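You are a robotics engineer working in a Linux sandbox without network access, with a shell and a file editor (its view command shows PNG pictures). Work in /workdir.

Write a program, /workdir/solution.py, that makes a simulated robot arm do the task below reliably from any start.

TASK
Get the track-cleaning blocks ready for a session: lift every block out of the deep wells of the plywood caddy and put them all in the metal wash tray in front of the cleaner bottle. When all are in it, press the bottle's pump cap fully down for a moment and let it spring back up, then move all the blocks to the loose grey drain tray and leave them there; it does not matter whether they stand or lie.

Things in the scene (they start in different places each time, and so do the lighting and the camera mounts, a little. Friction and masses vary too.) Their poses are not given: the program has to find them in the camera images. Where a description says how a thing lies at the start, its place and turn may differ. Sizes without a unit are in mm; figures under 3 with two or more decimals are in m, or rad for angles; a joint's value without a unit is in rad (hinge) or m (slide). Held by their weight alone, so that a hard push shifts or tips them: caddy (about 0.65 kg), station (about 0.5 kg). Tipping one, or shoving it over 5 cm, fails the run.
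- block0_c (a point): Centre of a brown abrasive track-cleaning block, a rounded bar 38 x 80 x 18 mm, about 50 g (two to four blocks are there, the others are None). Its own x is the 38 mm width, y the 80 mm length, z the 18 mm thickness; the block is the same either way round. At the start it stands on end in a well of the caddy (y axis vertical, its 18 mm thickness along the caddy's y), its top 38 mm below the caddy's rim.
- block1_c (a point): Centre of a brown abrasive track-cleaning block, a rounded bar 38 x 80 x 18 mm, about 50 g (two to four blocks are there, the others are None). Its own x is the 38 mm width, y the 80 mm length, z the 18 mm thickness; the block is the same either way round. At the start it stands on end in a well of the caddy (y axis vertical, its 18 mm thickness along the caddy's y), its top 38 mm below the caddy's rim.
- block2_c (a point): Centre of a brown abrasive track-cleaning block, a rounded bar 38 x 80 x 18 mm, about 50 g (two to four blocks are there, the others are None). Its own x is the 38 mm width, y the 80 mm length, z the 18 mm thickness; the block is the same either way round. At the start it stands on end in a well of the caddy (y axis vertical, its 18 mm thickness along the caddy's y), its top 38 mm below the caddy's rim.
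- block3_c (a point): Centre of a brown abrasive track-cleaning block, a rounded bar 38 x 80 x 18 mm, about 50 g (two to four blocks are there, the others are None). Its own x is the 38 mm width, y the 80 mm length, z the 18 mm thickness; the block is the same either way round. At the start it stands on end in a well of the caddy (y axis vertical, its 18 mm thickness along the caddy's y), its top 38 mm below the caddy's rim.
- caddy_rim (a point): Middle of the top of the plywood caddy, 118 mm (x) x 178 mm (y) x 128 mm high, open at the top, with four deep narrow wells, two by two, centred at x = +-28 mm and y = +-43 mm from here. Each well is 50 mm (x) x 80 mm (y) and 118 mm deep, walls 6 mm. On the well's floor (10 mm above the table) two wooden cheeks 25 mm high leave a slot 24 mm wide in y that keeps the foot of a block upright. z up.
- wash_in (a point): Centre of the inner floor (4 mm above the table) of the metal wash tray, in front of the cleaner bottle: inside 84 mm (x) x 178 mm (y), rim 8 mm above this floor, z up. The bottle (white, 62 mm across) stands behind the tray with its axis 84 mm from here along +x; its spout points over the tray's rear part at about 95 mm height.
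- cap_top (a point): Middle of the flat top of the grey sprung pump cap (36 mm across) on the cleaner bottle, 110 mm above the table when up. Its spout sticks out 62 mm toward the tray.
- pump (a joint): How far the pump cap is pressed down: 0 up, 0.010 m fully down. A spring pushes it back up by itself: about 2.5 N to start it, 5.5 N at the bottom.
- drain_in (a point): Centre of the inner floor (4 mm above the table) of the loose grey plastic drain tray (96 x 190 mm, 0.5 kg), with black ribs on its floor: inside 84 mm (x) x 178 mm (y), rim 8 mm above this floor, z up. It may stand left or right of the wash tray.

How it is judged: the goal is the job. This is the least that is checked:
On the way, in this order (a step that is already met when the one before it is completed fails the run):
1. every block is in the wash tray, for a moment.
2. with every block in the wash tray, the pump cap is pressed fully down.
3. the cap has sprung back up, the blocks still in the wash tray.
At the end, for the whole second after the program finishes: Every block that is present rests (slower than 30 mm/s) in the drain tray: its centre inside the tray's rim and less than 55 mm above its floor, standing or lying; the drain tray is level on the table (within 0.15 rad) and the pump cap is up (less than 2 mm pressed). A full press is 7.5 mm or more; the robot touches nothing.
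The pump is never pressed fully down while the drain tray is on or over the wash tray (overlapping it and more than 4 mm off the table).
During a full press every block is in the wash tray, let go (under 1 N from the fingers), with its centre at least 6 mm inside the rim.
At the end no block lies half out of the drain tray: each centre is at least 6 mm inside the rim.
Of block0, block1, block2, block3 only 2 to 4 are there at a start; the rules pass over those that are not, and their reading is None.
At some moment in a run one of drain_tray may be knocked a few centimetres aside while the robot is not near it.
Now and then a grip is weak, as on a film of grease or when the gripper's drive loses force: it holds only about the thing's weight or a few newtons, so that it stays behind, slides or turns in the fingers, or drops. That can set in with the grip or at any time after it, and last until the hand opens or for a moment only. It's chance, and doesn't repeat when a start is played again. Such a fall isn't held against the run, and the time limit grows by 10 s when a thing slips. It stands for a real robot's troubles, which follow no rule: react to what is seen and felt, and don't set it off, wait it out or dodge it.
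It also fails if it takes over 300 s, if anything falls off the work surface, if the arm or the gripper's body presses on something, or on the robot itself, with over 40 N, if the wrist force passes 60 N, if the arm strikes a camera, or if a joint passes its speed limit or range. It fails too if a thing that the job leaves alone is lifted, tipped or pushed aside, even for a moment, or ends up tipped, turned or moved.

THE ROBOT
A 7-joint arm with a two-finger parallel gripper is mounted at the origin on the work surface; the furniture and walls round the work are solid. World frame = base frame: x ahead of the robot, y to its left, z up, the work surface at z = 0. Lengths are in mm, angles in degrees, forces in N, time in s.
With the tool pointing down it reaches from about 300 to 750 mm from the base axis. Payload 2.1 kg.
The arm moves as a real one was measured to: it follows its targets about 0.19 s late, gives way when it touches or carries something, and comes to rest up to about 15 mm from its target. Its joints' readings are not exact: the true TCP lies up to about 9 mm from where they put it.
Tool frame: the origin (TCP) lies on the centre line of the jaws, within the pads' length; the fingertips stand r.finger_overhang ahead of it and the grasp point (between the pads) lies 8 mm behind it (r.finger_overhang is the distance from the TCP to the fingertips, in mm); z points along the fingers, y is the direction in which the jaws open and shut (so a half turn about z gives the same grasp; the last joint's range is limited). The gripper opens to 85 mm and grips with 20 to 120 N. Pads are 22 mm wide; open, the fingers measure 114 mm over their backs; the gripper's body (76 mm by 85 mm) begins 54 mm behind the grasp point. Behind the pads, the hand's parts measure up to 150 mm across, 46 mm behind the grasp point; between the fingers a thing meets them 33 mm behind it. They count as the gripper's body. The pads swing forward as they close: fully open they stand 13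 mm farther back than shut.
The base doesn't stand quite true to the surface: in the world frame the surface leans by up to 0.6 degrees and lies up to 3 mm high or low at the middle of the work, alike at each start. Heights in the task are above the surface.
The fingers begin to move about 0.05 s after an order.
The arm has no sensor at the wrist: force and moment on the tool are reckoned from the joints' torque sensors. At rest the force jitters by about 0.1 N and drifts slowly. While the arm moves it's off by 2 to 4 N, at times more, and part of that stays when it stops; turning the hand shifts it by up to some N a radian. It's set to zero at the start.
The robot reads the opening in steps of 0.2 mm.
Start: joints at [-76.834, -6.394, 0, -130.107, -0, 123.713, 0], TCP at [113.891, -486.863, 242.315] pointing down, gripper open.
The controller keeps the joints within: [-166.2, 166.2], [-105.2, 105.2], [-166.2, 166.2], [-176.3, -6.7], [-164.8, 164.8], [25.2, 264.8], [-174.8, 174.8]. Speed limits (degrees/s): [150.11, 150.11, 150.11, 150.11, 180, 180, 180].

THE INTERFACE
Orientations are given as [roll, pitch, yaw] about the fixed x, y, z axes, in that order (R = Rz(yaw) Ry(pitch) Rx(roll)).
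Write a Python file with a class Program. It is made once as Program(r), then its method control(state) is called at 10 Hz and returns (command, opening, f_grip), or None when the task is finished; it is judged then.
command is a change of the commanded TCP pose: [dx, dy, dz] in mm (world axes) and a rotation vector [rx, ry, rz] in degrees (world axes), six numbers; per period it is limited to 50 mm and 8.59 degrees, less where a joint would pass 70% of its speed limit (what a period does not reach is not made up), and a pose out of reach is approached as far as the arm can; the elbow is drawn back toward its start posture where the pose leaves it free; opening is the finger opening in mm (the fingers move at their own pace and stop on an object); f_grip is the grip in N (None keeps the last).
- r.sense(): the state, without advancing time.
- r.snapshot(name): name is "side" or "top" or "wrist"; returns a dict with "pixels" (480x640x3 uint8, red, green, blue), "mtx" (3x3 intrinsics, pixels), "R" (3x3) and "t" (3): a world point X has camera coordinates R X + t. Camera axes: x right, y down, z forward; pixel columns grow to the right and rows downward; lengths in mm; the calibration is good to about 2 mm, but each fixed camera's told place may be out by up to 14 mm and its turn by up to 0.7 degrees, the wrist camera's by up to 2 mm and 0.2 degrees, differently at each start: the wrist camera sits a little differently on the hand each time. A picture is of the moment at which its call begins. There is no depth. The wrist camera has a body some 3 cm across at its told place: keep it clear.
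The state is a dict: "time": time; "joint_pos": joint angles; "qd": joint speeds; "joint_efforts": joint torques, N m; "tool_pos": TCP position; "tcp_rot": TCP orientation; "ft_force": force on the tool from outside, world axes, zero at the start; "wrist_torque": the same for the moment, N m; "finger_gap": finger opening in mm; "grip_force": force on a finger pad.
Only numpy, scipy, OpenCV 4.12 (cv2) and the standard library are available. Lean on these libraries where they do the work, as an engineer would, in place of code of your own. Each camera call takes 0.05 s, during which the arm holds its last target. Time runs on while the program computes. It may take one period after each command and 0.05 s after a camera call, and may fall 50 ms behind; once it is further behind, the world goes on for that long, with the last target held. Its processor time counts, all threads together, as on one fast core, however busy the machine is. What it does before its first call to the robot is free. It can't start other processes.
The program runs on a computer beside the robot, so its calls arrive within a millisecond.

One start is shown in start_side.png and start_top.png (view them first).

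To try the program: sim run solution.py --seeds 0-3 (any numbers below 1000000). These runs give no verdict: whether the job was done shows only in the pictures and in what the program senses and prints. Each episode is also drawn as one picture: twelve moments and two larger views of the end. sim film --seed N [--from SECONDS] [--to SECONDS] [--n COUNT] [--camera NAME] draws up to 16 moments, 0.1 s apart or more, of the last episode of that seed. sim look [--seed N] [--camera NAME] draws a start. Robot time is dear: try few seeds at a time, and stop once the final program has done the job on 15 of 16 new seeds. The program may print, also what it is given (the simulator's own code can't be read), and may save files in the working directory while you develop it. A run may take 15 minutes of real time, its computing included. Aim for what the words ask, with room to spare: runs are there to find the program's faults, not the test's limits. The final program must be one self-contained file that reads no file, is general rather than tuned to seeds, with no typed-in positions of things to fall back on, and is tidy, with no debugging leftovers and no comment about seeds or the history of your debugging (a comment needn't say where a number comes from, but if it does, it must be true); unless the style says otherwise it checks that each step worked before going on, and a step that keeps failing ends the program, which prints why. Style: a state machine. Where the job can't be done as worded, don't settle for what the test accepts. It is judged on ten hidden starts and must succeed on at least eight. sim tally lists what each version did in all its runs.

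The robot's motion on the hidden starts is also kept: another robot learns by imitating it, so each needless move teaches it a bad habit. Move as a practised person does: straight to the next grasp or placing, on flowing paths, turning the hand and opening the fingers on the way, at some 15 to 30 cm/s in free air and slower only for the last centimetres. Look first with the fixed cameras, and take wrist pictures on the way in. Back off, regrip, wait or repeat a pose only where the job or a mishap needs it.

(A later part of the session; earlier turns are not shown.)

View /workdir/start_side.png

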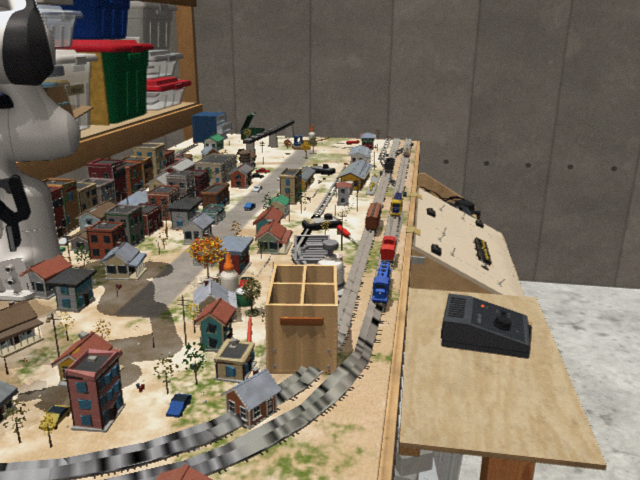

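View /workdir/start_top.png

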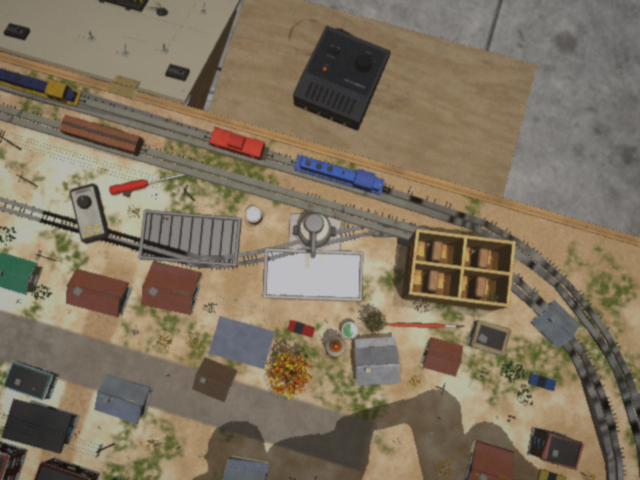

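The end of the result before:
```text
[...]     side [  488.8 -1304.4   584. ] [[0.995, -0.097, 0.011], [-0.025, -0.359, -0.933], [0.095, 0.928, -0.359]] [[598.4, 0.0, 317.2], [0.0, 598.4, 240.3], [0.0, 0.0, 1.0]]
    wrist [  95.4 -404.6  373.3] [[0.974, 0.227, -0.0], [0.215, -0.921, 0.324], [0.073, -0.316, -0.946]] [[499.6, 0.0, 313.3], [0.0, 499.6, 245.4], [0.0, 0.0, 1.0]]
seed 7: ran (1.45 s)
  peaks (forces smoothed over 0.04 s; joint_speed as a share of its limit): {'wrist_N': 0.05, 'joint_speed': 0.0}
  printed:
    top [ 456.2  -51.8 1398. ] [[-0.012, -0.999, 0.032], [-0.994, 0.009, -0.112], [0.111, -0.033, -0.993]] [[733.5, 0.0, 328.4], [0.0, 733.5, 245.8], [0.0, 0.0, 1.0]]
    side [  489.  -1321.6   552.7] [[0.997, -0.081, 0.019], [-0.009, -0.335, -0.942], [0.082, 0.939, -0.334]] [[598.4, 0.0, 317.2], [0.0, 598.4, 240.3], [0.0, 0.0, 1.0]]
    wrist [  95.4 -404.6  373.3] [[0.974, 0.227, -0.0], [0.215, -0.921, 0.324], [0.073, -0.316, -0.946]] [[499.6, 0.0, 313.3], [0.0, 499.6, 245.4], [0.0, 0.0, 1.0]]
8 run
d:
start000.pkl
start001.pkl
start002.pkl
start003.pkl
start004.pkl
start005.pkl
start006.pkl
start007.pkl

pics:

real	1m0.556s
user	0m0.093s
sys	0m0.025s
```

```bash
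cd /workdir; cat > v.py <<'E'
import pickle,cv2,numpy as np,glob
fs=sorted(glob.glob('d/start*.pkl'))
ims=[]
for f in fs:
    d=pickle.load(open(f,'rb'))
    ims.append(cv2.resize(d['top']['pixels'][150:370,60:600,::-1],None,fx=1.8,fy=1.8,interpolation=cv2.INTER_CUBIC))
cv2.imwrite('a.png',np.vstack([np.hstack(ims[i:i+2]) for i in range(0,8,2)]))
ims=[pickle.load(open(f,'rb'))['side']['pixels'][:,:,::-1] for f in fs[:5]]+[d['wrist']['pixels'][:,:,::-1]]
cv2.imwrite('b.png',np.vstack([np.hstack(ims[i:i+3]) for i in range(0,6,3)]))
E
python3 v.py; find . -name '*.png'
```

View /workdir/a.png

View /workdir/b.png

```text
./start_side.png
./a.png
./start_top.png
./b.png
```

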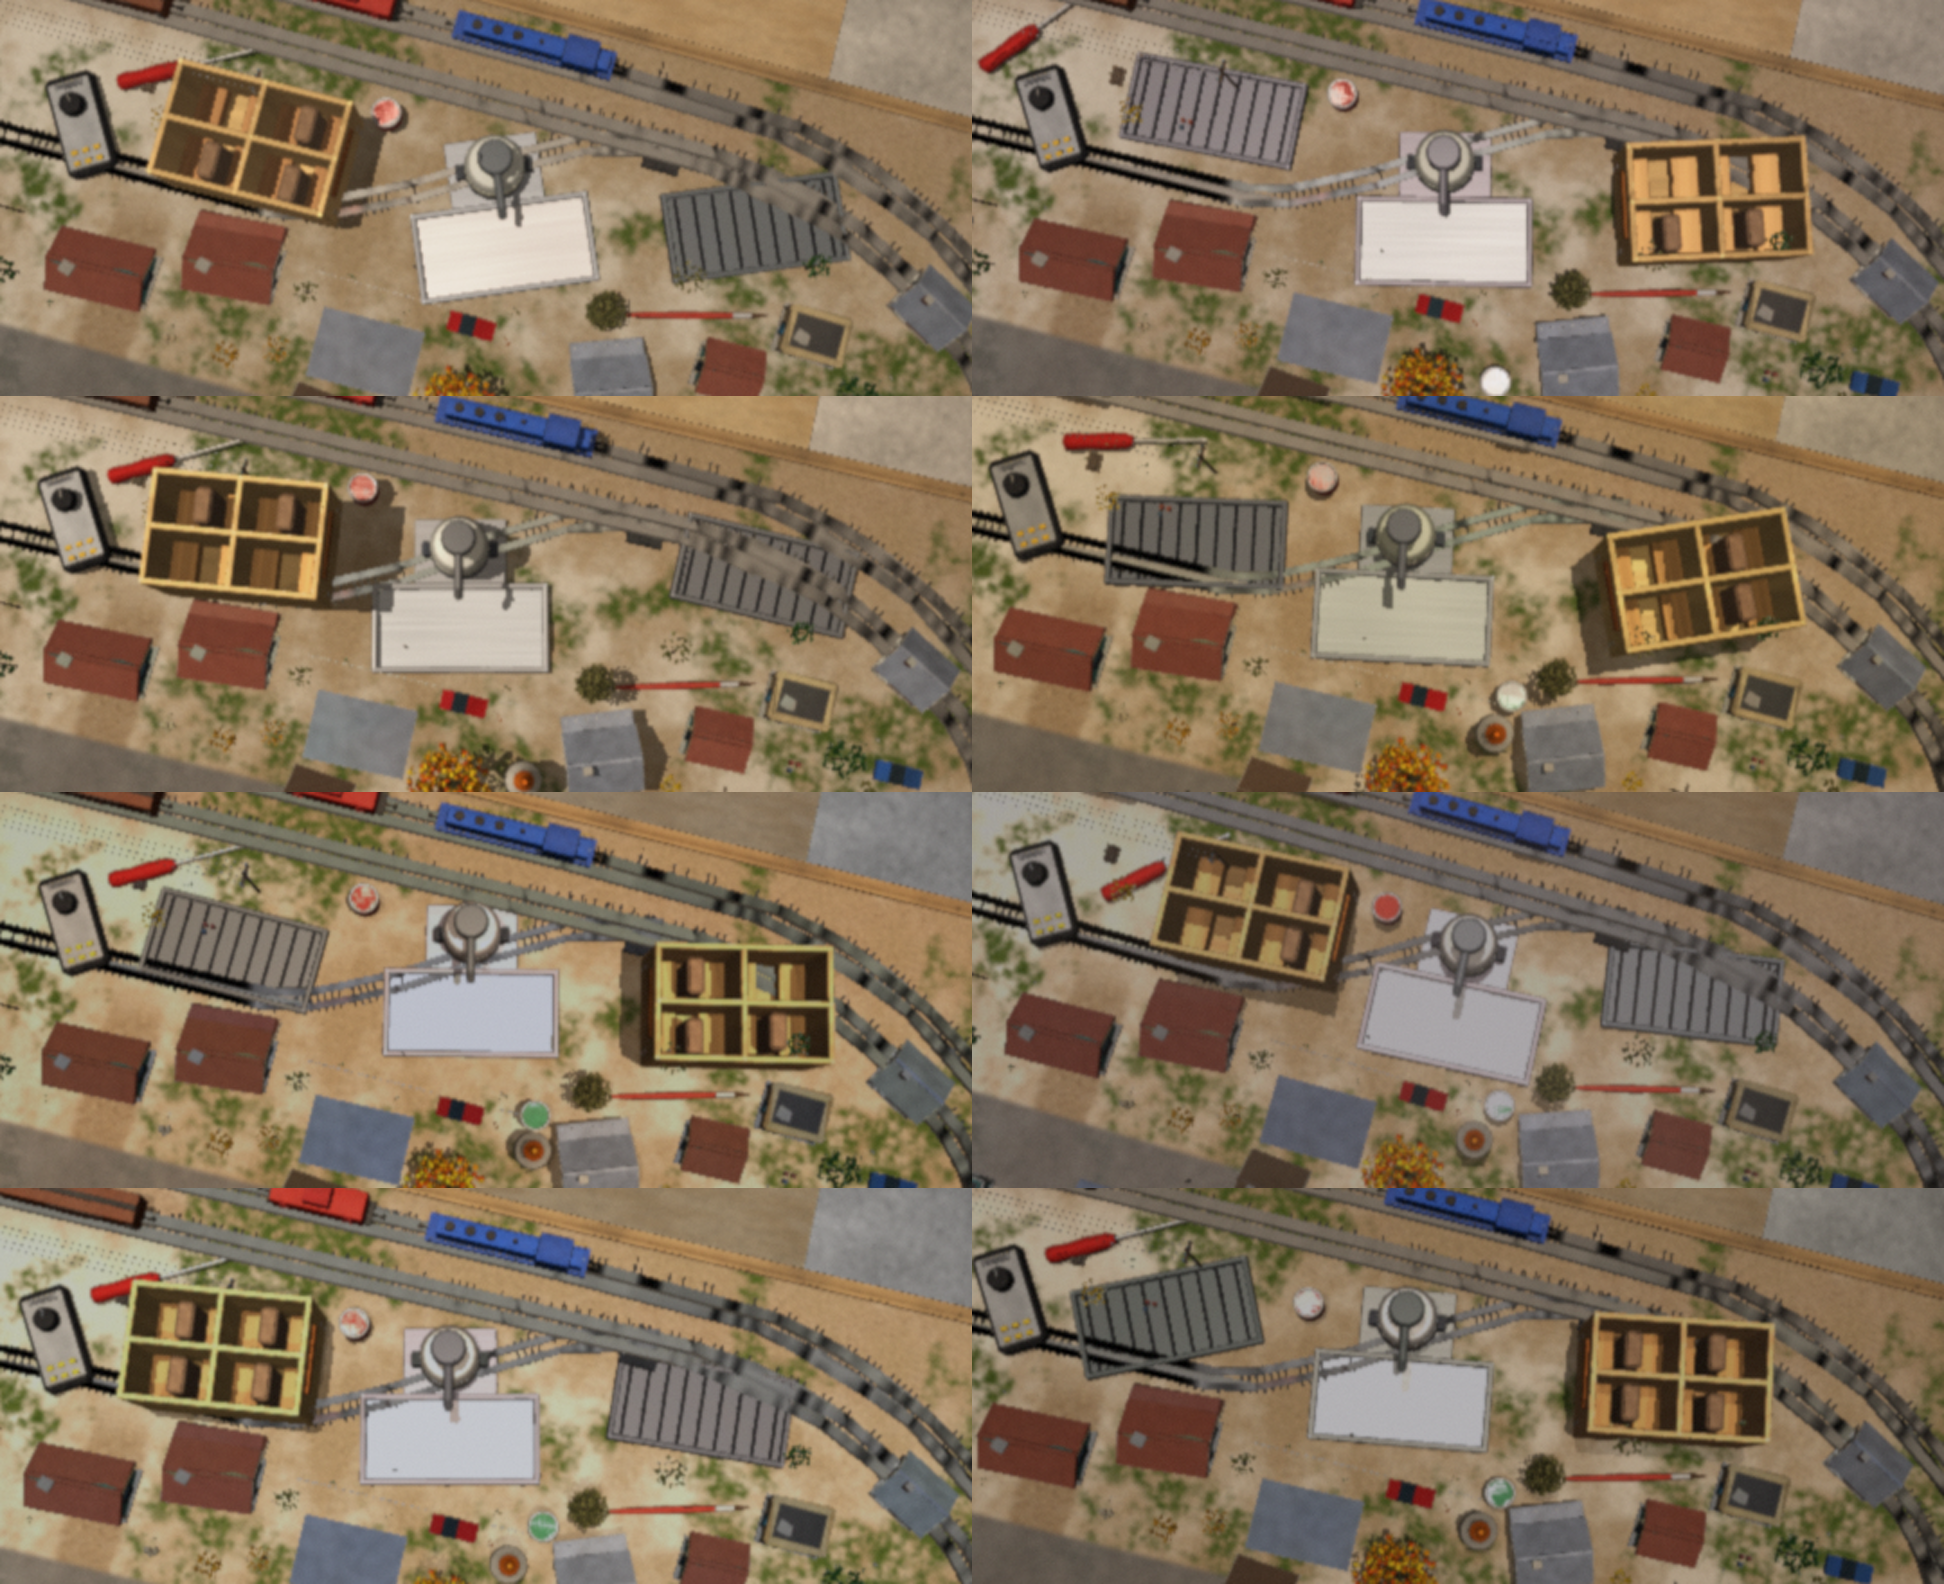

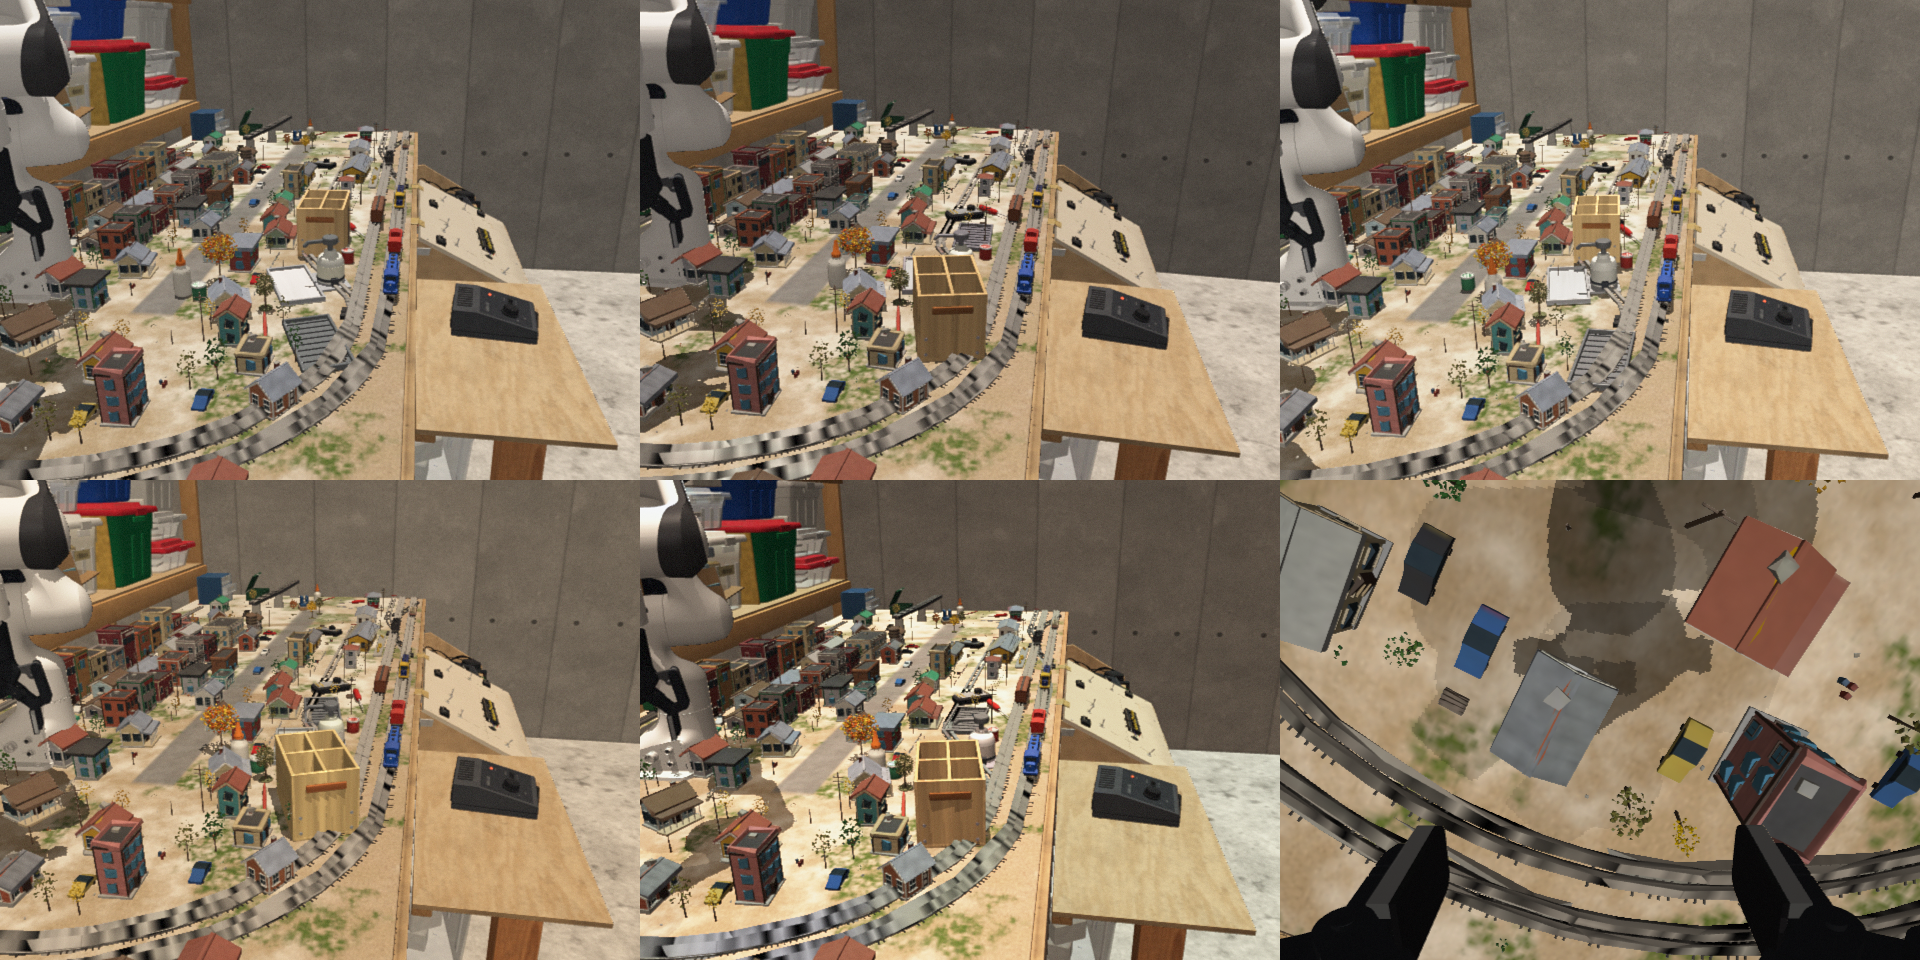

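```bash
cd /workdir; cat > px.py <<'E'
import pickle,numpy as np,cv2
def bp(c,u,v,z):
    o=-c['R'].T@c['t']; d=c['R'].T@np.linalg.solve(c['mtx'],[u,v,1]); return o+d*(z-o[2])/d[2]
d=pickle.load(open('d/start007.pkl','rb'))['top']
f=lambda x,y:((x-972)/1.8+60,(y-1188)/1.8+150)
print(bp(d,*f(1680,1376),128),bp(d,*f(1400,1400),12),bp(d,*f(1168,1318),12),bp(d,*f(1407,1311),110))
E
python3 px.py
cat > e1.py <<'E'
import numpy as np, pickle
from scipy.spatial.transform import Rotation as Ro
class Program:
    def __init__(s,r):
        s.r=r; st=r.sense(); s.p=np.array([113.891,-486.863,242.315]); s.yaw=-76.834; s.op=85; s.log=[]; s.pics=[]
        s.g=s.run()
    def control(s,st):
        s.st=st; s.log.append((st,s.p.copy(),s.yaw,s.op))
        try: return next(s.g)
        except StopIteration:
            pickle.dump((s.log,s.pics),open('/workdir/d/e1.pkl','wb')); return None
    def mv(s,p,yaw,T):
        p0=s.p.copy();y0=s.yaw;n=int(T*10)
        for i in range(1,n+1):
            u=i/n;u=u*u*(3-2*u)
            q=p0+(np.array(p)-p0)*u;y=y0+(yaw-y0)*u
            c=[*(q-s.p),0,0,y-s.yaw]; s.p=q;s.yaw=y
            yield c,s.op,40
    def w(s,n):
        for i in range(n): yield [0]*6,s.op,40
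    def pic(s,cams=('wrist',)):
        st=s.r.sense()
        s.pics.append((st,{n:s.r.snapshot(n) for n in cams}))
    def run(s):
        s.op=30
        yield from s.mv([520,-290,230],0,2); s.pic(); yield from s.w(10); s.pic(('wrist','top','side'))
        yield from s.mv([520,-290,160],0,1); yield from s.w(10); s.pic(('wrist','side'))
        for d in (1,1,1,1,1,1,-1,-1,-1,-1,-1,-1):
            yield from s.mv(s.p+[d,d,d],0,.1); yield from s.w(4)
        yield from s.mv([500,-50,200],0,1.5); yield from s.w(10); s.pic(('wrist','top','side'))
        s.op=0
        yield from s.mv([560,200,160],0,1.5); yield from s.w(10); s.pic(('wrist','top','side'))
E
sim run e1.py --seeds 7
```

```text
[ 581.53185505 -312.62572697  128.        ] [570.28298892 -39.35556563  12.        ] [659.24830285 204.15646319  12.        ] [650.08205491 -47.78792778 110.        ]
seed 7: ran (17.9 s)
  peaks (forces smoothed over 0.04 s; joint_speed as a share of its limit): {'wrist_N': 0.98, 'joint_speed': 0.16}
seed 7 drawn, picture: /workdir/pics/film_9_7.png
1 run
```

```bash
cd /workdir; cat > v1.py <<'E'
import pickle,numpy as np,cv2
np.set_printoptions(precision=2,suppress=True,linewidth=200)
log,pics=pickle.load(open('d/e1.pkl','rb'))
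for st,p,y,op in log[::1]:
    print('%.2f'%st['time'],p,st['tool_pos']-p,st['tcp_rot'],'%.1f'%y,st['ft_force'],st['finger_gap'])
ims=[p['wrist']['pixels'][:,:,::-1] for s,p in pics]+[pics[3][1]['top']['pixels'][:,:,::-1],pics[2][1]['side']['pixels'][:,:,::-1]]
cv2.imwrite('a.png',np.vstack([np.hstack(ims[i:i+3]) for i in range(0,len(ims)-2,3)]))
for s,p in pics:
    c=p['wrist'];from scipy.spatial.transform import Rotation as Ro
    R=Ro.from_euler('xyz',s['tcp_rot'],degrees=True).as_matrix()
    print(R.T@(-c['R'].T@c['t']-s['tool_pos']),(c['R']@R).ravel())
E
python3 v1.py
```

View /workdir/a.png

```text
0.00 [ 113.89 -486.86  242.31] [-0.08  0.32 -1.12] [-180.      0.12  -76.83] -76.8 [0. 0. 0.] 85.491
0.10 [ 116.84 -485.44  242.23] [-3.02 -1.11 -1.03] [-180.      0.12  -76.83] -76.3 [ 0.15 -0.02 -0.21] 79.902
0.20 [ 125.26 -481.35  241.97] [-11.25  -5.13  -0.8 ] [180.     0.13 -76.81] -74.7 [-0.58 -0.06  0.07] 66.24
0.30 [ 138.56 -474.9   241.57] [-21.63 -10.55  -0.75] [179.98   0.17 -76.3 ] -72.2 [-1.35 -0.97  0.79] 51.543
0.40 [ 156.13 -466.39  241.03] [-30.85 -15.99  -1.25] [179.92   0.3  -74.74] -68.8 [-1.49 -0.64 -0.68] 36.225
0.50 [ 177.35 -456.1   240.39] [-37.79 -20.79  -2.23] [179.84   0.51 -72.2 ] -64.8 [-1.06 -0.34  0.78] 30.015
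0.60 [ 201.61 -444.34  239.65] [-42.72 -24.67  -3.29] [179.74   0.75 -68.81] -60.2 [-1.8  -0.14 -0.63] 30.015
0.70 [ 228.31 -431.4   238.85] [-46.48 -27.4   -3.92] [179.62   0.95 -64.72] -55.2 [-1.72  0.52  0.3 ] 30.015
0.80 [ 256.84 -417.57  237.98] [-49.4  -28.93  -3.87] [179.55   1.08 -60.08] -49.8 [-0.99 -0.23 -1.35] 30.015
0.90 [ 286.59 -403.15  237.08] [-51.61 -29.23  -3.26] [179.54   1.13 -55.03] -44.2 [-0.84 -0.5   0.48] 30.015
1.00 [ 316.95 -388.43  236.16] [-53.96 -27.75  -2.47] [179.53   1.12 -49.66] -38.4 [-0.22 -0.11  0.23] 30.015
1.10 [ 347.3  -373.72  235.24] [-56.54 -24.86  -1.45] [179.43   0.98 -44.08] -32.7 [-0.63  0.    0.08] 30.015
1.20 [ 377.05 -359.3   234.33] [-58.43 -21.58  -0.08] [179.32   0.81 -38.42] -27.0 [-1.26  0.73 -0.51] 30.015
1.30 [ 405.58 -345.47  233.47] [-58.47 -18.63   1.26] [179.36   0.64 -32.81] -21.6 [-1.25  1.19  0.67] 30.015
1.40 [ 432.28 -332.52  232.66] [-56.45 -15.97   2.05] [179.57   0.41 -27.37] -16.6 [-1.73  0.91 -0.39] 30.015
1.50 [ 456.55 -320.76  231.92] [-52.52 -13.18   2.09] [179.92   0.13 -22.2 ] -12.0 [-1.97  0.81  0.52] 30.015
1.60 [ 477.76 -310.47  231.28] [-47.32 -10.72   1.55] [-179.87   -0.16  -17.33] -8.0 [-2.6  -0.2  -0.16] 30.015
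1.70 [ 495.33 -301.96  230.75] [-40.82  -8.46   0.59] [-179.84   -0.43  -12.89] -4.7 [-1.25 -0.06  0.17] 30.015
1.80 [ 508.63 -295.51  230.34] [-32.76  -5.88  -0.6 ] [-179.88   -0.71   -9.02] -2.2 [-1.88  0.85 -0.07] 30.015
1.90 [ 517.06 -291.43  230.09] [-23.22  -2.86  -1.92] [-179.94   -0.98   -5.85] -0.6 [-0.99  1.37 -0.1 ] 30.015
2.00 [ 520. -290.  230.] [-12.59   1.01  -3.29] [-179.93   -1.13   -3.48] 0.0 [-1.2   1.22  0.11] 30.015
2.15 [ 520. -290.  230.] [-1.24  5.38 -4.74] [-179.79   -1.16   -1.58] 0.0 [-2.13  1.25 -0.75] 30.015
2.25 [ 520. -290.  230.] [ 1.07  5.49 -5.02] [-179.73   -1.15   -1.15] 0.0 [-2.77  0.95 -0.81] 30.015
2.35 [ 520. -290.  230.] [ 1.02  4.08 -4.77] [-179.77   -1.11   -1.  ] 0.0 [-2.25  1.09 -0.76] 30.015
2.45 [ 520. -290.  230.] [ 0.52  2.63 -4.47] [-179.86   -1.06   -0.94] 0.0 [-2.01  1.4  -0.47] 30.015
2.55 [ 520. -290.  230.] [ 0.28  1.83 -4.4 ] [-179.94   -1.02   -0.9 ] 0.0 [-2.24  2.16 -0.39] 30.015
2.65 [ 520. -290.  230.] [ 0.25  1.6  -4.49] [179.98  -0.97  -0.86] 0.0 [-2.27  2.36 -0.25] 30.015
2.75 [ 520. -290.  230.] [ 0.29  1.57 -4.63] [179.91  -0.92  -0.82] 0.0 [-1.88  2.38  0.09] 30.015
2.85 [ 520. -290.  230.] [ 0.31  1.5  -4.74] [179.84  -0.87  -0.78] 0.0 [-1.59  2.49  0.32] 30.015
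2.95 [ 520. -290.  230.] [ 0.26  1.29 -4.83] [179.77  -0.83  -0.76] 0.0 [-1.38  2.32  0.28] 30.015
3.05 [ 520. -290.  230.] [ 0.18  1.   -4.9 ] [179.7   -0.79  -0.73] 0.0 [-1.58  2.13  0.11] 30.015
3.30 [ 520.   -290.    228.04] [ 0.1   0.6  -3.04] [179.58  -0.72  -0.69] 0.0 [-1.29  2.18 -0.13] 30.015
3.40 [ 520.   -290.    222.72] [-0.    0.47  2.16] [179.55  -0.69  -0.69] 0.0 [-1.42  1.76  0.01] 30.015
3.50 [ 520.   -290.    214.88] [-0.29  0.34  8.97] [179.56  -0.58  -0.69] 0.0 [-1.38  0.97  0.69] 30.015
3.60 [ 520.   -290.    205.36] [-0.88  0.58 15.08] [179.71  -0.29  -0.69] 0.0 [-3.03  1.17  1.28] 30.015
3.70 [ 520. -290.  195.] [-1.95  1.25 19.11] [-179.99    0.2    -0.69] 0.0 [-2.28 -0.25  0.1 ] 30.015
3.80 [ 520.   -290.    184.64] [-2.19  1.59 20.52] [-179.77    0.47   -0.69] 0.0 [-1.27 -0.44 -0.49] 30.015
3.90 [ 520.   -290.    175.12] [-2.04  1.76 19.24] [-179.61    0.56   -0.69] 0.0 [-2.19  1.28  1.29] 30.015
4.00 [ 520.   -290.    167.28] [-1.93  1.95 15.87] [-179.48    0.61   -0.7 ] 0.0 [-1.3   1.14  0.19] 30.015
4.10 [ 520.   -290.    161.96] [-1.9   2.12 11.  ] [-179.38    0.65   -0.7 ] 0.0 [-1.74  1.1   0.88] 30.015
4.20 [ 520. -290.  160.] [-1.87  2.22  4.89] [-179.32    0.68   -0.71] 0.0 [-2.27 -0.3   0.23] 30.015
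4.30 [ 520. -290.  160.] [-1.84  2.2  -0.27] [-179.3     0.72   -0.71] 0.0 [-1.89  0.15  0.91] 30.015
4.40 [ 520. -290.  160.] [-1.77  2.02 -2.29] [-179.34    0.75   -0.71] 0.0 [-1.93  0.83  0.4 ] 30.015
4.50 [ 520. -290.  160.] [-1.63  1.78 -2.4 ] [-179.42    0.75   -0.7 ] 0.0 [-1.32  1.07  0.55] 30.015
4.60 [ 520. -290.  160.] [-1.59  1.63 -2.46] [-179.49    0.76   -0.68] 0.0 [-1.6   1.3   0.86] 30.015
4.70 [ 520. -290.  160.] [-1.62  1.47 -2.52] [-179.56    0.79   -0.66] 0.0 [-1.51  1.69  1.02] 30.015
4.80 [ 520. -290.  160.] [-1.69  1.29 -2.59] [-179.61    0.82   -0.64] 0.0 [-1.68  1.38  1.43] 30.015
4.90 [ 520. -290.  160.] [-1.79  1.11 -2.66] [-179.67    0.85   -0.62] 0.0 [-1.55  1.41  1.44] 30.015
5.00 [ 520. -290.  160.] [-1.88  0.92 -2.72] [-179.72    0.88   -0.6 ] 0.0 [-1.43  1.32  1.54] 30.015
5.10 [ 520. -290.  160.] [-1.96  0.76 -2.78] [-179.77    0.91   -0.58] 0.0 [-1.49  1.43  1.59] 30.015
5.20 [ 520. -290.  160.] [-2.03  0.6  -2.83] [-179.82    0.93   -0.56] 0.0 [-1.75  1.39  1.57] 30.015
5.40 [ 521. -289.  161.] [-3.12 -0.57 -3.91] [-179.9     0.98   -0.53] 0.0 [-1.89  1.14  1.41] 30.015
5.50 [ 521. -289.  161.] [-3.01 -0.36 -3.93] [-179.92    0.99   -0.49] 0.0 [-2.2   1.32  0.86] 30.015
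5.60 [ 521. -289.  161.] [-2.79  0.05 -3.97] [-179.95    1.01   -0.44] 0.0 [-2.53  1.28  0.71] 30.015
5.70 [ 521. -289.  161.] [-2.68  0.29 -4.01] [-179.99    1.04   -0.4 ] 0.0 [-1.81  1.03  0.79] 30.015
5.80 [ 521. -289.  161.] [-2.69  0.28 -4.05] [179.98   1.06  -0.39] 0.0 [-1.82  1.17  0.84] 30.015
5.90 [ 522. -288.  162.] [-3.74 -0.79 -5.09] [179.96   1.08  -0.41] 0.0 [-1.66  1.17  0.95] 30.015
6.00 [ 522. -288.  162.] [-3.64 -0.57 -5.13] [179.95   1.08  -0.42] 0.0 [-1.69  1.01  0.89] 30.015
6.10 [ 522. -288.  162.] [-3.36 -0.04 -5.16] [179.96   1.08  -0.39] 0.0 [-1.99  0.7   1.1 ] 30.015
6.20 [ 522. -288.  162.] [-3.16  0.34 -5.19] [179.96   1.09  -0.38] 0.0 [-1.95  1.19  0.59] 30.015
6.30 [ 522. -288.  162.] [-3.11  0.46 -5.22] [179.95   1.1   -0.4 ] 0.0 [-2.05  1.01  0.79] 30.015
6.40 [ 523. -287.  163.] [-4.14 -0.57 -6.25] [179.95   1.1   -0.43] 0.0 [-2.17  1.06  0.95] 30.015
6.50 [ 523. -287.  163.] [-4.04 -0.36 -6.28] [179.95   1.1   -0.44] 0.0 [-1.99  0.96  1.28] 30.015
6.60 [ 523. -287.  163.] [-3.76  0.15 -6.3 ] [179.96   1.1   -0.41] 0.0 [-1.71  0.67  1.65] 30.015
6.70 [ 523. -287.  163.] [-3.56  0.55 -6.32] [179.96   1.11  -0.4 ] 0.0 [-1.1   1.1   1.59] 30.015
6.80 [ 523. -287.  163.] [-3.5   0.67 -6.35] [179.96   1.11  -0.41] 0.0 [-1.21  0.88  1.3 ] 30.015
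6.90 [ 524. -286.  164.] [-4.53 -0.37 -7.36] [179.95   1.12  -0.43] 0.0 [-1.09  0.9   1.33] 30.015
7.00 [ 524. -286.  164.] [-4.28 -0.24 -7.23] [179.95   1.1   -0.44] 0.0 [-1.4   0.66  1.23] 30.015
7.10 [ 524. -286.  164.] [-3.71  0.12 -6.93] [179.93   1.06  -0.41] 0.0 [-1.41  0.36  1.06] 30.015
7.20 [ 524. -286.  164.] [-3.33  0.39 -6.75] [179.92   1.04  -0.39] 0.0 [-1.72  0.79  1.15] 30.015
7.30 [ 524. -286.  164.] [-3.23  0.48 -6.72] [179.91   1.04  -0.4 ] 0.0 [-1.57  0.84  1.18] 30.015
7.40 [ 525. -285.  165.] [-4.24 -0.55 -7.71] [179.91   1.04  -0.42] 0.0 [-1.81  0.94  1.27] 30.015
7.50 [ 525. -285.  165.] [-3.94 -0.45 -7.53] [179.9    1.02  -0.42] 0.0 [-1.94  0.83  1.17] 30.015
7.60 [ 525. -285.  165.] [-3.32 -0.12 -7.17] [179.88   0.97  -0.39] 0.0 [-1.88  0.71  1.13] 30.015
7.70 [ 525. -285.  165.] [-2.92  0.14 -6.97] [179.87   0.95  -0.37] 0.0 [-1.77  0.93  1.41] 30.015
7.80 [ 525. -285.  165.] [-2.82  0.22 -6.92] [179.87   0.94  -0.37] 0.0 [-1.71  0.99  1.26] 30.015
7.90 [ 526. -284.  166.] [-3.83 -0.81 -7.93] [179.86   0.94  -0.39] 0.0 [-1.9   0.85  1.13] 30.015
8.00 [ 526. -284.  166.] [-3.53 -0.71 -7.73] [179.85   0.92  -0.38] 0.0 [-1.87  0.61  0.86] 30.015
8.10 [ 526. -284.  166.] [-2.91 -0.38 -7.37] [179.84   0.87  -0.35] 0.0 [-1.74  0.71  0.23] 30.015
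8.20 [ 526. -284.  166.] [-2.52 -0.11 -7.17] [179.83   0.85  -0.33] 0.0 [-2.19  0.03 -0.3 ] 30.015
8.30 [ 526. -284.  166.] [-2.42 -0.03 -7.13] [179.82   0.85  -0.33] 0.0 [-2.1  -0.29 -0.41] 30.015
8.40 [ 525. -285.  165.] [-1.46  0.91 -6.14] [179.82   0.85  -0.35] 0.0 [-1.99 -0.16 -0.36] 30.015
8.50 [ 525. -285.  165.] [-1.66  0.54 -6.16] [179.81   0.86  -0.39] 0.0 [-1.99 -0.37 -0.27] 30.015
8.60 [ 525. -285.  165.] [-2.   -0.08 -6.16] [179.8    0.86  -0.43] 0.0 [-1.65 -0.64  0.24] 30.015
8.70 [ 525. -285.  165.] [-2.22 -0.47 -6.17] [179.8    0.86  -0.46] 0.0 [-1.93 -0.3   0.  ] 30.015
8.80 [ 525. -285.  165.] [-2.27 -0.56 -6.17] [179.8    0.86  -0.46] 0.0 [-1.77 -0.22 -0.14] 30.015
8.90 [ 524. -286.  164.] [-1.24  0.51 -5.18] [179.8    0.86  -0.46] 0.0 [-1.68 -0.24 -0.27] 30.015
9.00 [ 524. -286.  164.] [-1.34  0.33 -5.19] [179.8    0.87  -0.45] 0.0 [-1.71  0.39 -0.14] 30.015
9.10 [ 524. -286.  164.] [-1.63 -0.19 -5.2 ] [179.8    0.87  -0.46] 0.0 [-1.6   0.83 -0.6 ] 30.015
9.20 [ 524. -286.  164.] [-1.85 -0.59 -5.2 ] [179.8    0.87  -0.47] 0.0 [-1.86  0.95 -0.14] 30.015
9.30 [ 524. -286.  164.] [-1.93 -0.73 -5.21] [179.8    0.87  -0.47] 0.0 [-1.98  0.74 -0.3 ] 30.015
9.40 [ 523. -287.  163.] [-0.9   0.32 -4.21] [179.8    0.87  -0.47] 0.0 [-2.02  0.8  -0.4 ] 30.015
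9.50 [ 523. -287.  163.] [-1.01  0.13 -4.22] [179.8    0.87  -0.45] 0.0 [-2.24  1.1   0.14] 30.015
9.60 [ 523. -287.  163.] [-1.29 -0.39 -4.22] [179.8    0.87  -0.46] 0.0 [-2.1   1.88  0.33] 30.015
9.70 [ 523. -287.  163.] [-1.52 -0.77 -4.23] [179.8    0.88  -0.47] 0.0 [-2.07  1.09  0.51] 30.015
9.80 [ 523. -287.  163.] [-1.58 -0.9  -4.23] [179.8    0.87  -0.47] 0.0 [-2.28  1.    0.36] 30.015
9.90 [ 522. -288.  162.] [-0.56  0.14 -3.23] [179.8    0.87  -0.46] 0.0 [-2.2   1.08  0.37] 30.015
10.00 [ 522. -288.  162.] [-0.67 -0.05 -3.24] [179.8    0.88  -0.45] 0.0 [-2.06  1.36  0.5 ] 30.015
10.10 [ 522. -288.  162.] [-0.95 -0.56 -3.23] [179.8    0.88  -0.46] 0.0 [-2.27  1.47  0.46] 30.015
10.20 [ 522. -288.  162.] [-1.17 -0.93 -3.25] [179.8    0.88  -0.46] 0.0 [-2.27  1.28 -0.33] 30.015
10.30 [ 522. -288.  162.] [-1.24 -1.06 -3.25] [179.8    0.88  -0.47] 0.0 [-2.1   1.51 -0.22] 30.015
10.40 [ 521. -289.  161.] [-0.22 -0.02 -2.25] [179.8    0.88  -0.46] 0.0 [-2.18  1.54 -0.29] 30.015
10.50 [ 521. -289.  161.] [-0.34 -0.24 -2.25] [179.8    0.88  -0.45] 0.0 [-2.07  1.96 -0.21] 30.015
10.60 [ 521. -289.  161.] [-0.63 -0.75 -2.25] [179.8    0.88  -0.46] 0.0 [-1.98  1.77 -0.41] 30.015
10.70 [ 521. -289.  161.] [-0.81 -1.09 -2.25] [179.8    0.88  -0.46] 0.0 [-1.62  1.51 -0.09] 30.015
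10.80 [ 521. -289.  161.] [-0.87 -1.2  -2.26] [179.8    0.88  -0.46] 0.0 [-1.85  1.42 -0.09] 30.015
10.90 [ 520. -290.  160.] [ 0.13 -0.18 -1.26] [179.8    0.88  -0.46] 0.0 [-1.65  1.55  0.05] 30.015
11.00 [ 520. -290.  160.] [-0.1  -0.34 -1.38] [179.81   0.9   -0.45] 0.0 [-1.33  2.   -0.26] 30.015
11.10 [ 520. -290.  160.] [-0.63 -0.72 -1.64] [179.82   0.93  -0.46] 0.0 [-1.46  1.6  -0.31] 30.015
11.20 [ 520. -290.  160.] [-0.97 -0.97 -1.8 ] [179.83   0.95  -0.46] 0.0 [-1.22  1.41  0.02] 30.015
11.30 [ 520. -290.  160.] [-1.05 -1.04 -1.84] [179.84   0.95  -0.46] 0.0 [-1.2   1.32 -0.09] 30.015
11.40 [ 519.75 -286.94  160.51] [-0.78 -4.06 -2.36] [179.84   0.95  -0.46] 0.0 [-0.96  1.03 -0.1 ] 30.015
11.50 [ 519.03 -278.34  161.94] [  0.05 -11.98  -4.01] [179.86   0.97  -0.41] 0.0 [-0.35  0.4   0.07] 30.015
11.60 [ 517.92 -265.04  164.16] [  1.62 -22.38  -7.12] [179.96   1.06  -0.19] 0.0 [-1.19 -1.45  0.49] 30.015
11.70 [ 516.49 -247.9   167.02] [  3.75 -32.58 -11.06] [-179.9     1.17    0.27] 0.0 [-1.74 -0.97  0.18] 30.015
11.80 [ 514.81 -227.78  170.37] [  5.89 -40.94 -14.21] [-179.84    1.29    0.52] 0.0 [-2.67 -0.78 -0.44] 30.015
11.90 [ 512.96 -205.52  174.08] [  8.15 -46.02 -15.78] [-179.78    1.35    0.64] 0.0 [-1.66  0.08 -0.22] 30.015
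12.00 [ 511.   -181.98  178.  ] [ 10.18 -48.06 -15.88] [-179.73    1.36    0.74] 0.0 [-1.96 -0.79 -0.16] 30.015
12.10 [ 509.   -158.02  182.  ] [ 11.55 -48.06 -15.11] [-179.73    1.34    0.82] 0.0 [-0.64 -0.08 -0.48] 30.015
12.20 [ 507.04 -134.48  185.92] [ 12.12 -46.71 -14.06] [-179.79    1.29    0.89] 0.0 [-1.17  0.08 -0.74] 30.015
12.30 [ 505.19 -112.22  189.63] [ 12.01 -44.24 -13.03] [-179.9     1.22    0.95] 0.0 [-2.34 -0.29  0.11] 30.015
12.40 [503.51 -92.1  192.98] [ 11.46 -40.5  -12.09] [-180.      1.11    0.98] 0.0 [-2.45  0.27 -0.38] 30.015
12.50 [502.08 -74.96 195.84] [ 10.67 -35.45 -11.1 ] [179.91   0.97   1.  ] 0.0 [-2.47  0.88  0.14] 30.015
12.60 [500.97 -61.66 198.06] [  9.7  -29.08  -9.98] [179.83   0.82   1.01] 0.0 [-1.37  0.55 -0.29] 30.015
12.70 [500.25 -53.06 199.49] [  8.56 -21.35  -8.65] [179.74   0.66   1.01] 0.0 [-1.49  0.29  0.51] 30.015
12.80 [500. -50. 200.] [  7.24 -12.27  -7.04] [179.67   0.53   1.  ] 0.0 [-1.49 -0.15 -0.41] 30.015
12.90 [500. -50. 200.] [ 5.97 -5.12 -5.69] [179.61   0.44   0.98] 0.0 [-1.92  1.22  0.61] 30.015
13.00 [500. -50. 200.] [ 5.07 -2.51 -5.15] [179.57   0.41   0.94] 0.0 [-2.21  0.98  0.16] 30.015
13.10 [500. -50. 200.] [ 4.6  -2.36 -5.25] [179.56   0.44   0.9 ] 0.0 [-2.3   0.66  0.35] 30.015
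13.20 [500. -50. 200.] [ 4.34 -2.68 -5.46] [179.57   0.47   0.86] 0.0 [-1.77  0.47  0.63] 30.015
13.30 [500. -50. 200.] [ 4.19 -3.16 -5.55] [179.57   0.48   0.8 ] 0.0 [-1.56  0.29  0.92] 30.015
13.40 [500. -50. 200.] [ 4.14 -3.46 -5.56] [179.57   0.48   0.77] 0.0 [-1.84  0.46  0.56] 30.015
13.50 [500. -50. 200.] [ 4.14 -3.49 -5.55] [179.58   0.48   0.76] 0.0 [-1.69  0.51  0.77] 30.015
13.60 [500. -50. 200.] [ 4.16 -3.38 -5.54] [179.59   0.47   0.77] 0.0 [-1.65  0.37  0.66] 30.015
13.70 [500. -50. 200.] [ 4.17 -3.28 -5.53] [179.59   0.47   0.78] 0.0 [-1.74  0.42  0.59] 30.015
13.80 [500. -50. 200.] [ 4.18 -3.23 -5.52] [179.6    0.47   0.79] 0.0 [-1.8   0.44  0.7 ] 30.015
14.05 [500.76 -46.81 199.49] [ 3.43 -6.33 -5.01] [179.61   0.47   0.79] 0.0 [-1.52  0.25  0.32] 24.011999999999997
14.15 [502.92 -37.85 198.06] [  1.36 -14.43  -3.58] [179.61   0.47   0.77] 0.0 [-2.04 -1.06  0.19] 9.108
14.25 [506.24 -24.   195.84] [ -1.6  -24.58  -1.37] [179.6    0.47   0.71] 0.0 [-2.84 -1.31  0.72] 0.0
14.35 [510.52  -6.15 192.98] [ -5.16 -34.15   1.48] [179.59   0.46   0.65] 0.0 [-1.98 -1.55 -0.44] 0.0
14.45 [515.56  14.81 189.63] [ -9.41 -41.44   4.37] [179.59   0.5    0.62] 0.0 [-1.6  -1.39 -0.61] 0.0
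14.55 [521.12  38.   185.92] [-14.09 -45.75   6.14] [179.59   0.57   0.63] 0.0 [-1.79 -1.01 -0.46] 0.0
14.65 [527.    62.52 182.  ] [-17.6  -47.64   7.08] [179.65   0.54   0.65] 0.0 [-2.54 -0.35  0.08] 0.0
14.75 [533.    87.48 178.  ] [-19.69 -47.83   7.63] [179.81   0.5    0.63] 0.0 [-2.5   0.47 -0.4 ] 0.0
14.85 [538.88 112.   174.08] [-20.77 -46.64   7.86] [-179.92    0.5     0.56] 0.0 [-1.7  -0.79 -0.1 ] 0.0
14.95 [544.44 135.19 170.37] [-21.13 -44.41   7.73] [-179.68    0.54    0.5 ] 0.0 [-2.38 -0.11 -0.36] 0.0
15.05 [549.48 156.15 167.02] [-20.81 -41.37   7.2 ] [-179.61    0.58    0.48] 0.0 [-1.9   0.8   0.92] 0.0
15.15 [553.76 174.   164.16] [-19.66 -36.83   6.24] [-179.59    0.57    0.47] 0.0 [-1.95  0.71  0.28] 0.0
15.25 [557.08 187.85 161.94] [-17.71 -30.5    4.78] [-179.55    0.51    0.47] 0.0 [-1.09  0.84 -0.45] 0.0
15.35 [559.24 196.81 160.51] [-15.04 -22.27   2.79] [-179.5     0.44    0.47] 0.0 [-2.85 -0.14  0.38] 0.0
15.45 [560. 200. 160.] [-11.84 -11.85   0.35] [-179.4     0.37    0.47] 0.0 [-2.41  1.11  0.49] 0.0
15.55 [560. 200. 160.] [-9.   -2.71 -1.9 ] [-179.28    0.35    0.49] 0.0 [-2.04  0.77  0.97] 0.0
15.65 [560. 200. 160.] [-7.12  1.33 -3.2 ] [-179.19    0.35    0.49] 0.0 [-2.18 -0.21 -0.06] 0.0
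15.75 [560. 200. 160.] [-5.67  1.22 -3.54] [-179.22    0.31    0.42] 0.0 [-2.52  0.31  0.08] 0.0
15.85 [560. 200. 160.] [-4.56 -0.24 -3.3 ] [-179.3     0.23    0.28] 0.0 [-2.95  1.84  0.32] 0.0
15.95 [560. 200. 160.] [-3.85 -1.28 -3.15] [-179.39    0.17    0.19] 0.0 [-2.56  1.45  0.43] 0.0
16.05 [560. 200. 160.] [-3.57 -1.69 -3.18] [-179.49    0.13    0.18] 0.0 [-2.27  0.89  0.4 ] 0.0
16.15 [560. 200. 160.] [-3.51 -1.73 -3.27] [-179.58    0.1     0.2 ] 0.0 [-2.43  1.36  0.28] 0.0
16.25 [560. 200. 160.] [-3.48 -1.73 -3.37] [-179.67    0.08    0.22] 0.0 [-2.48  1.47  0.17] 0.0
16.35 [560. 200. 160.] [-3.4  -1.83 -3.45] [-179.76    0.06    0.24] 0.0 [-2.32  1.07  0.16] 0.0
16.45 [560. 200. 160.] [-3.28 -2.05 -3.52] [-179.84    0.03    0.24] 0.0 [-2.    1.13  0.13] 0.0
[ -84.26   -0.77 -131.93] [ 0.   -1.    0.    0.95  0.   -0.33  0.33  0.    0.95]
[ -84.26   -0.77 -131.93] [ 0.   -1.    0.    0.95  0.   -0.33  0.33  0.    0.95]
[ -84.26   -0.77 -131.93] [ 0.   -1.    0.    0.95  0.   -0.33  0.33  0.    0.95]
[ -84.26   -0.76 -131.93] [ 0.   -1.    0.    0.95  0.   -0.33  0.33  0.    0.95]
[ -84.26   -0.77 -131.93] [ 0.   -1.    0.    0.95  0.   -0.33  0.33  0.    0.95]
```

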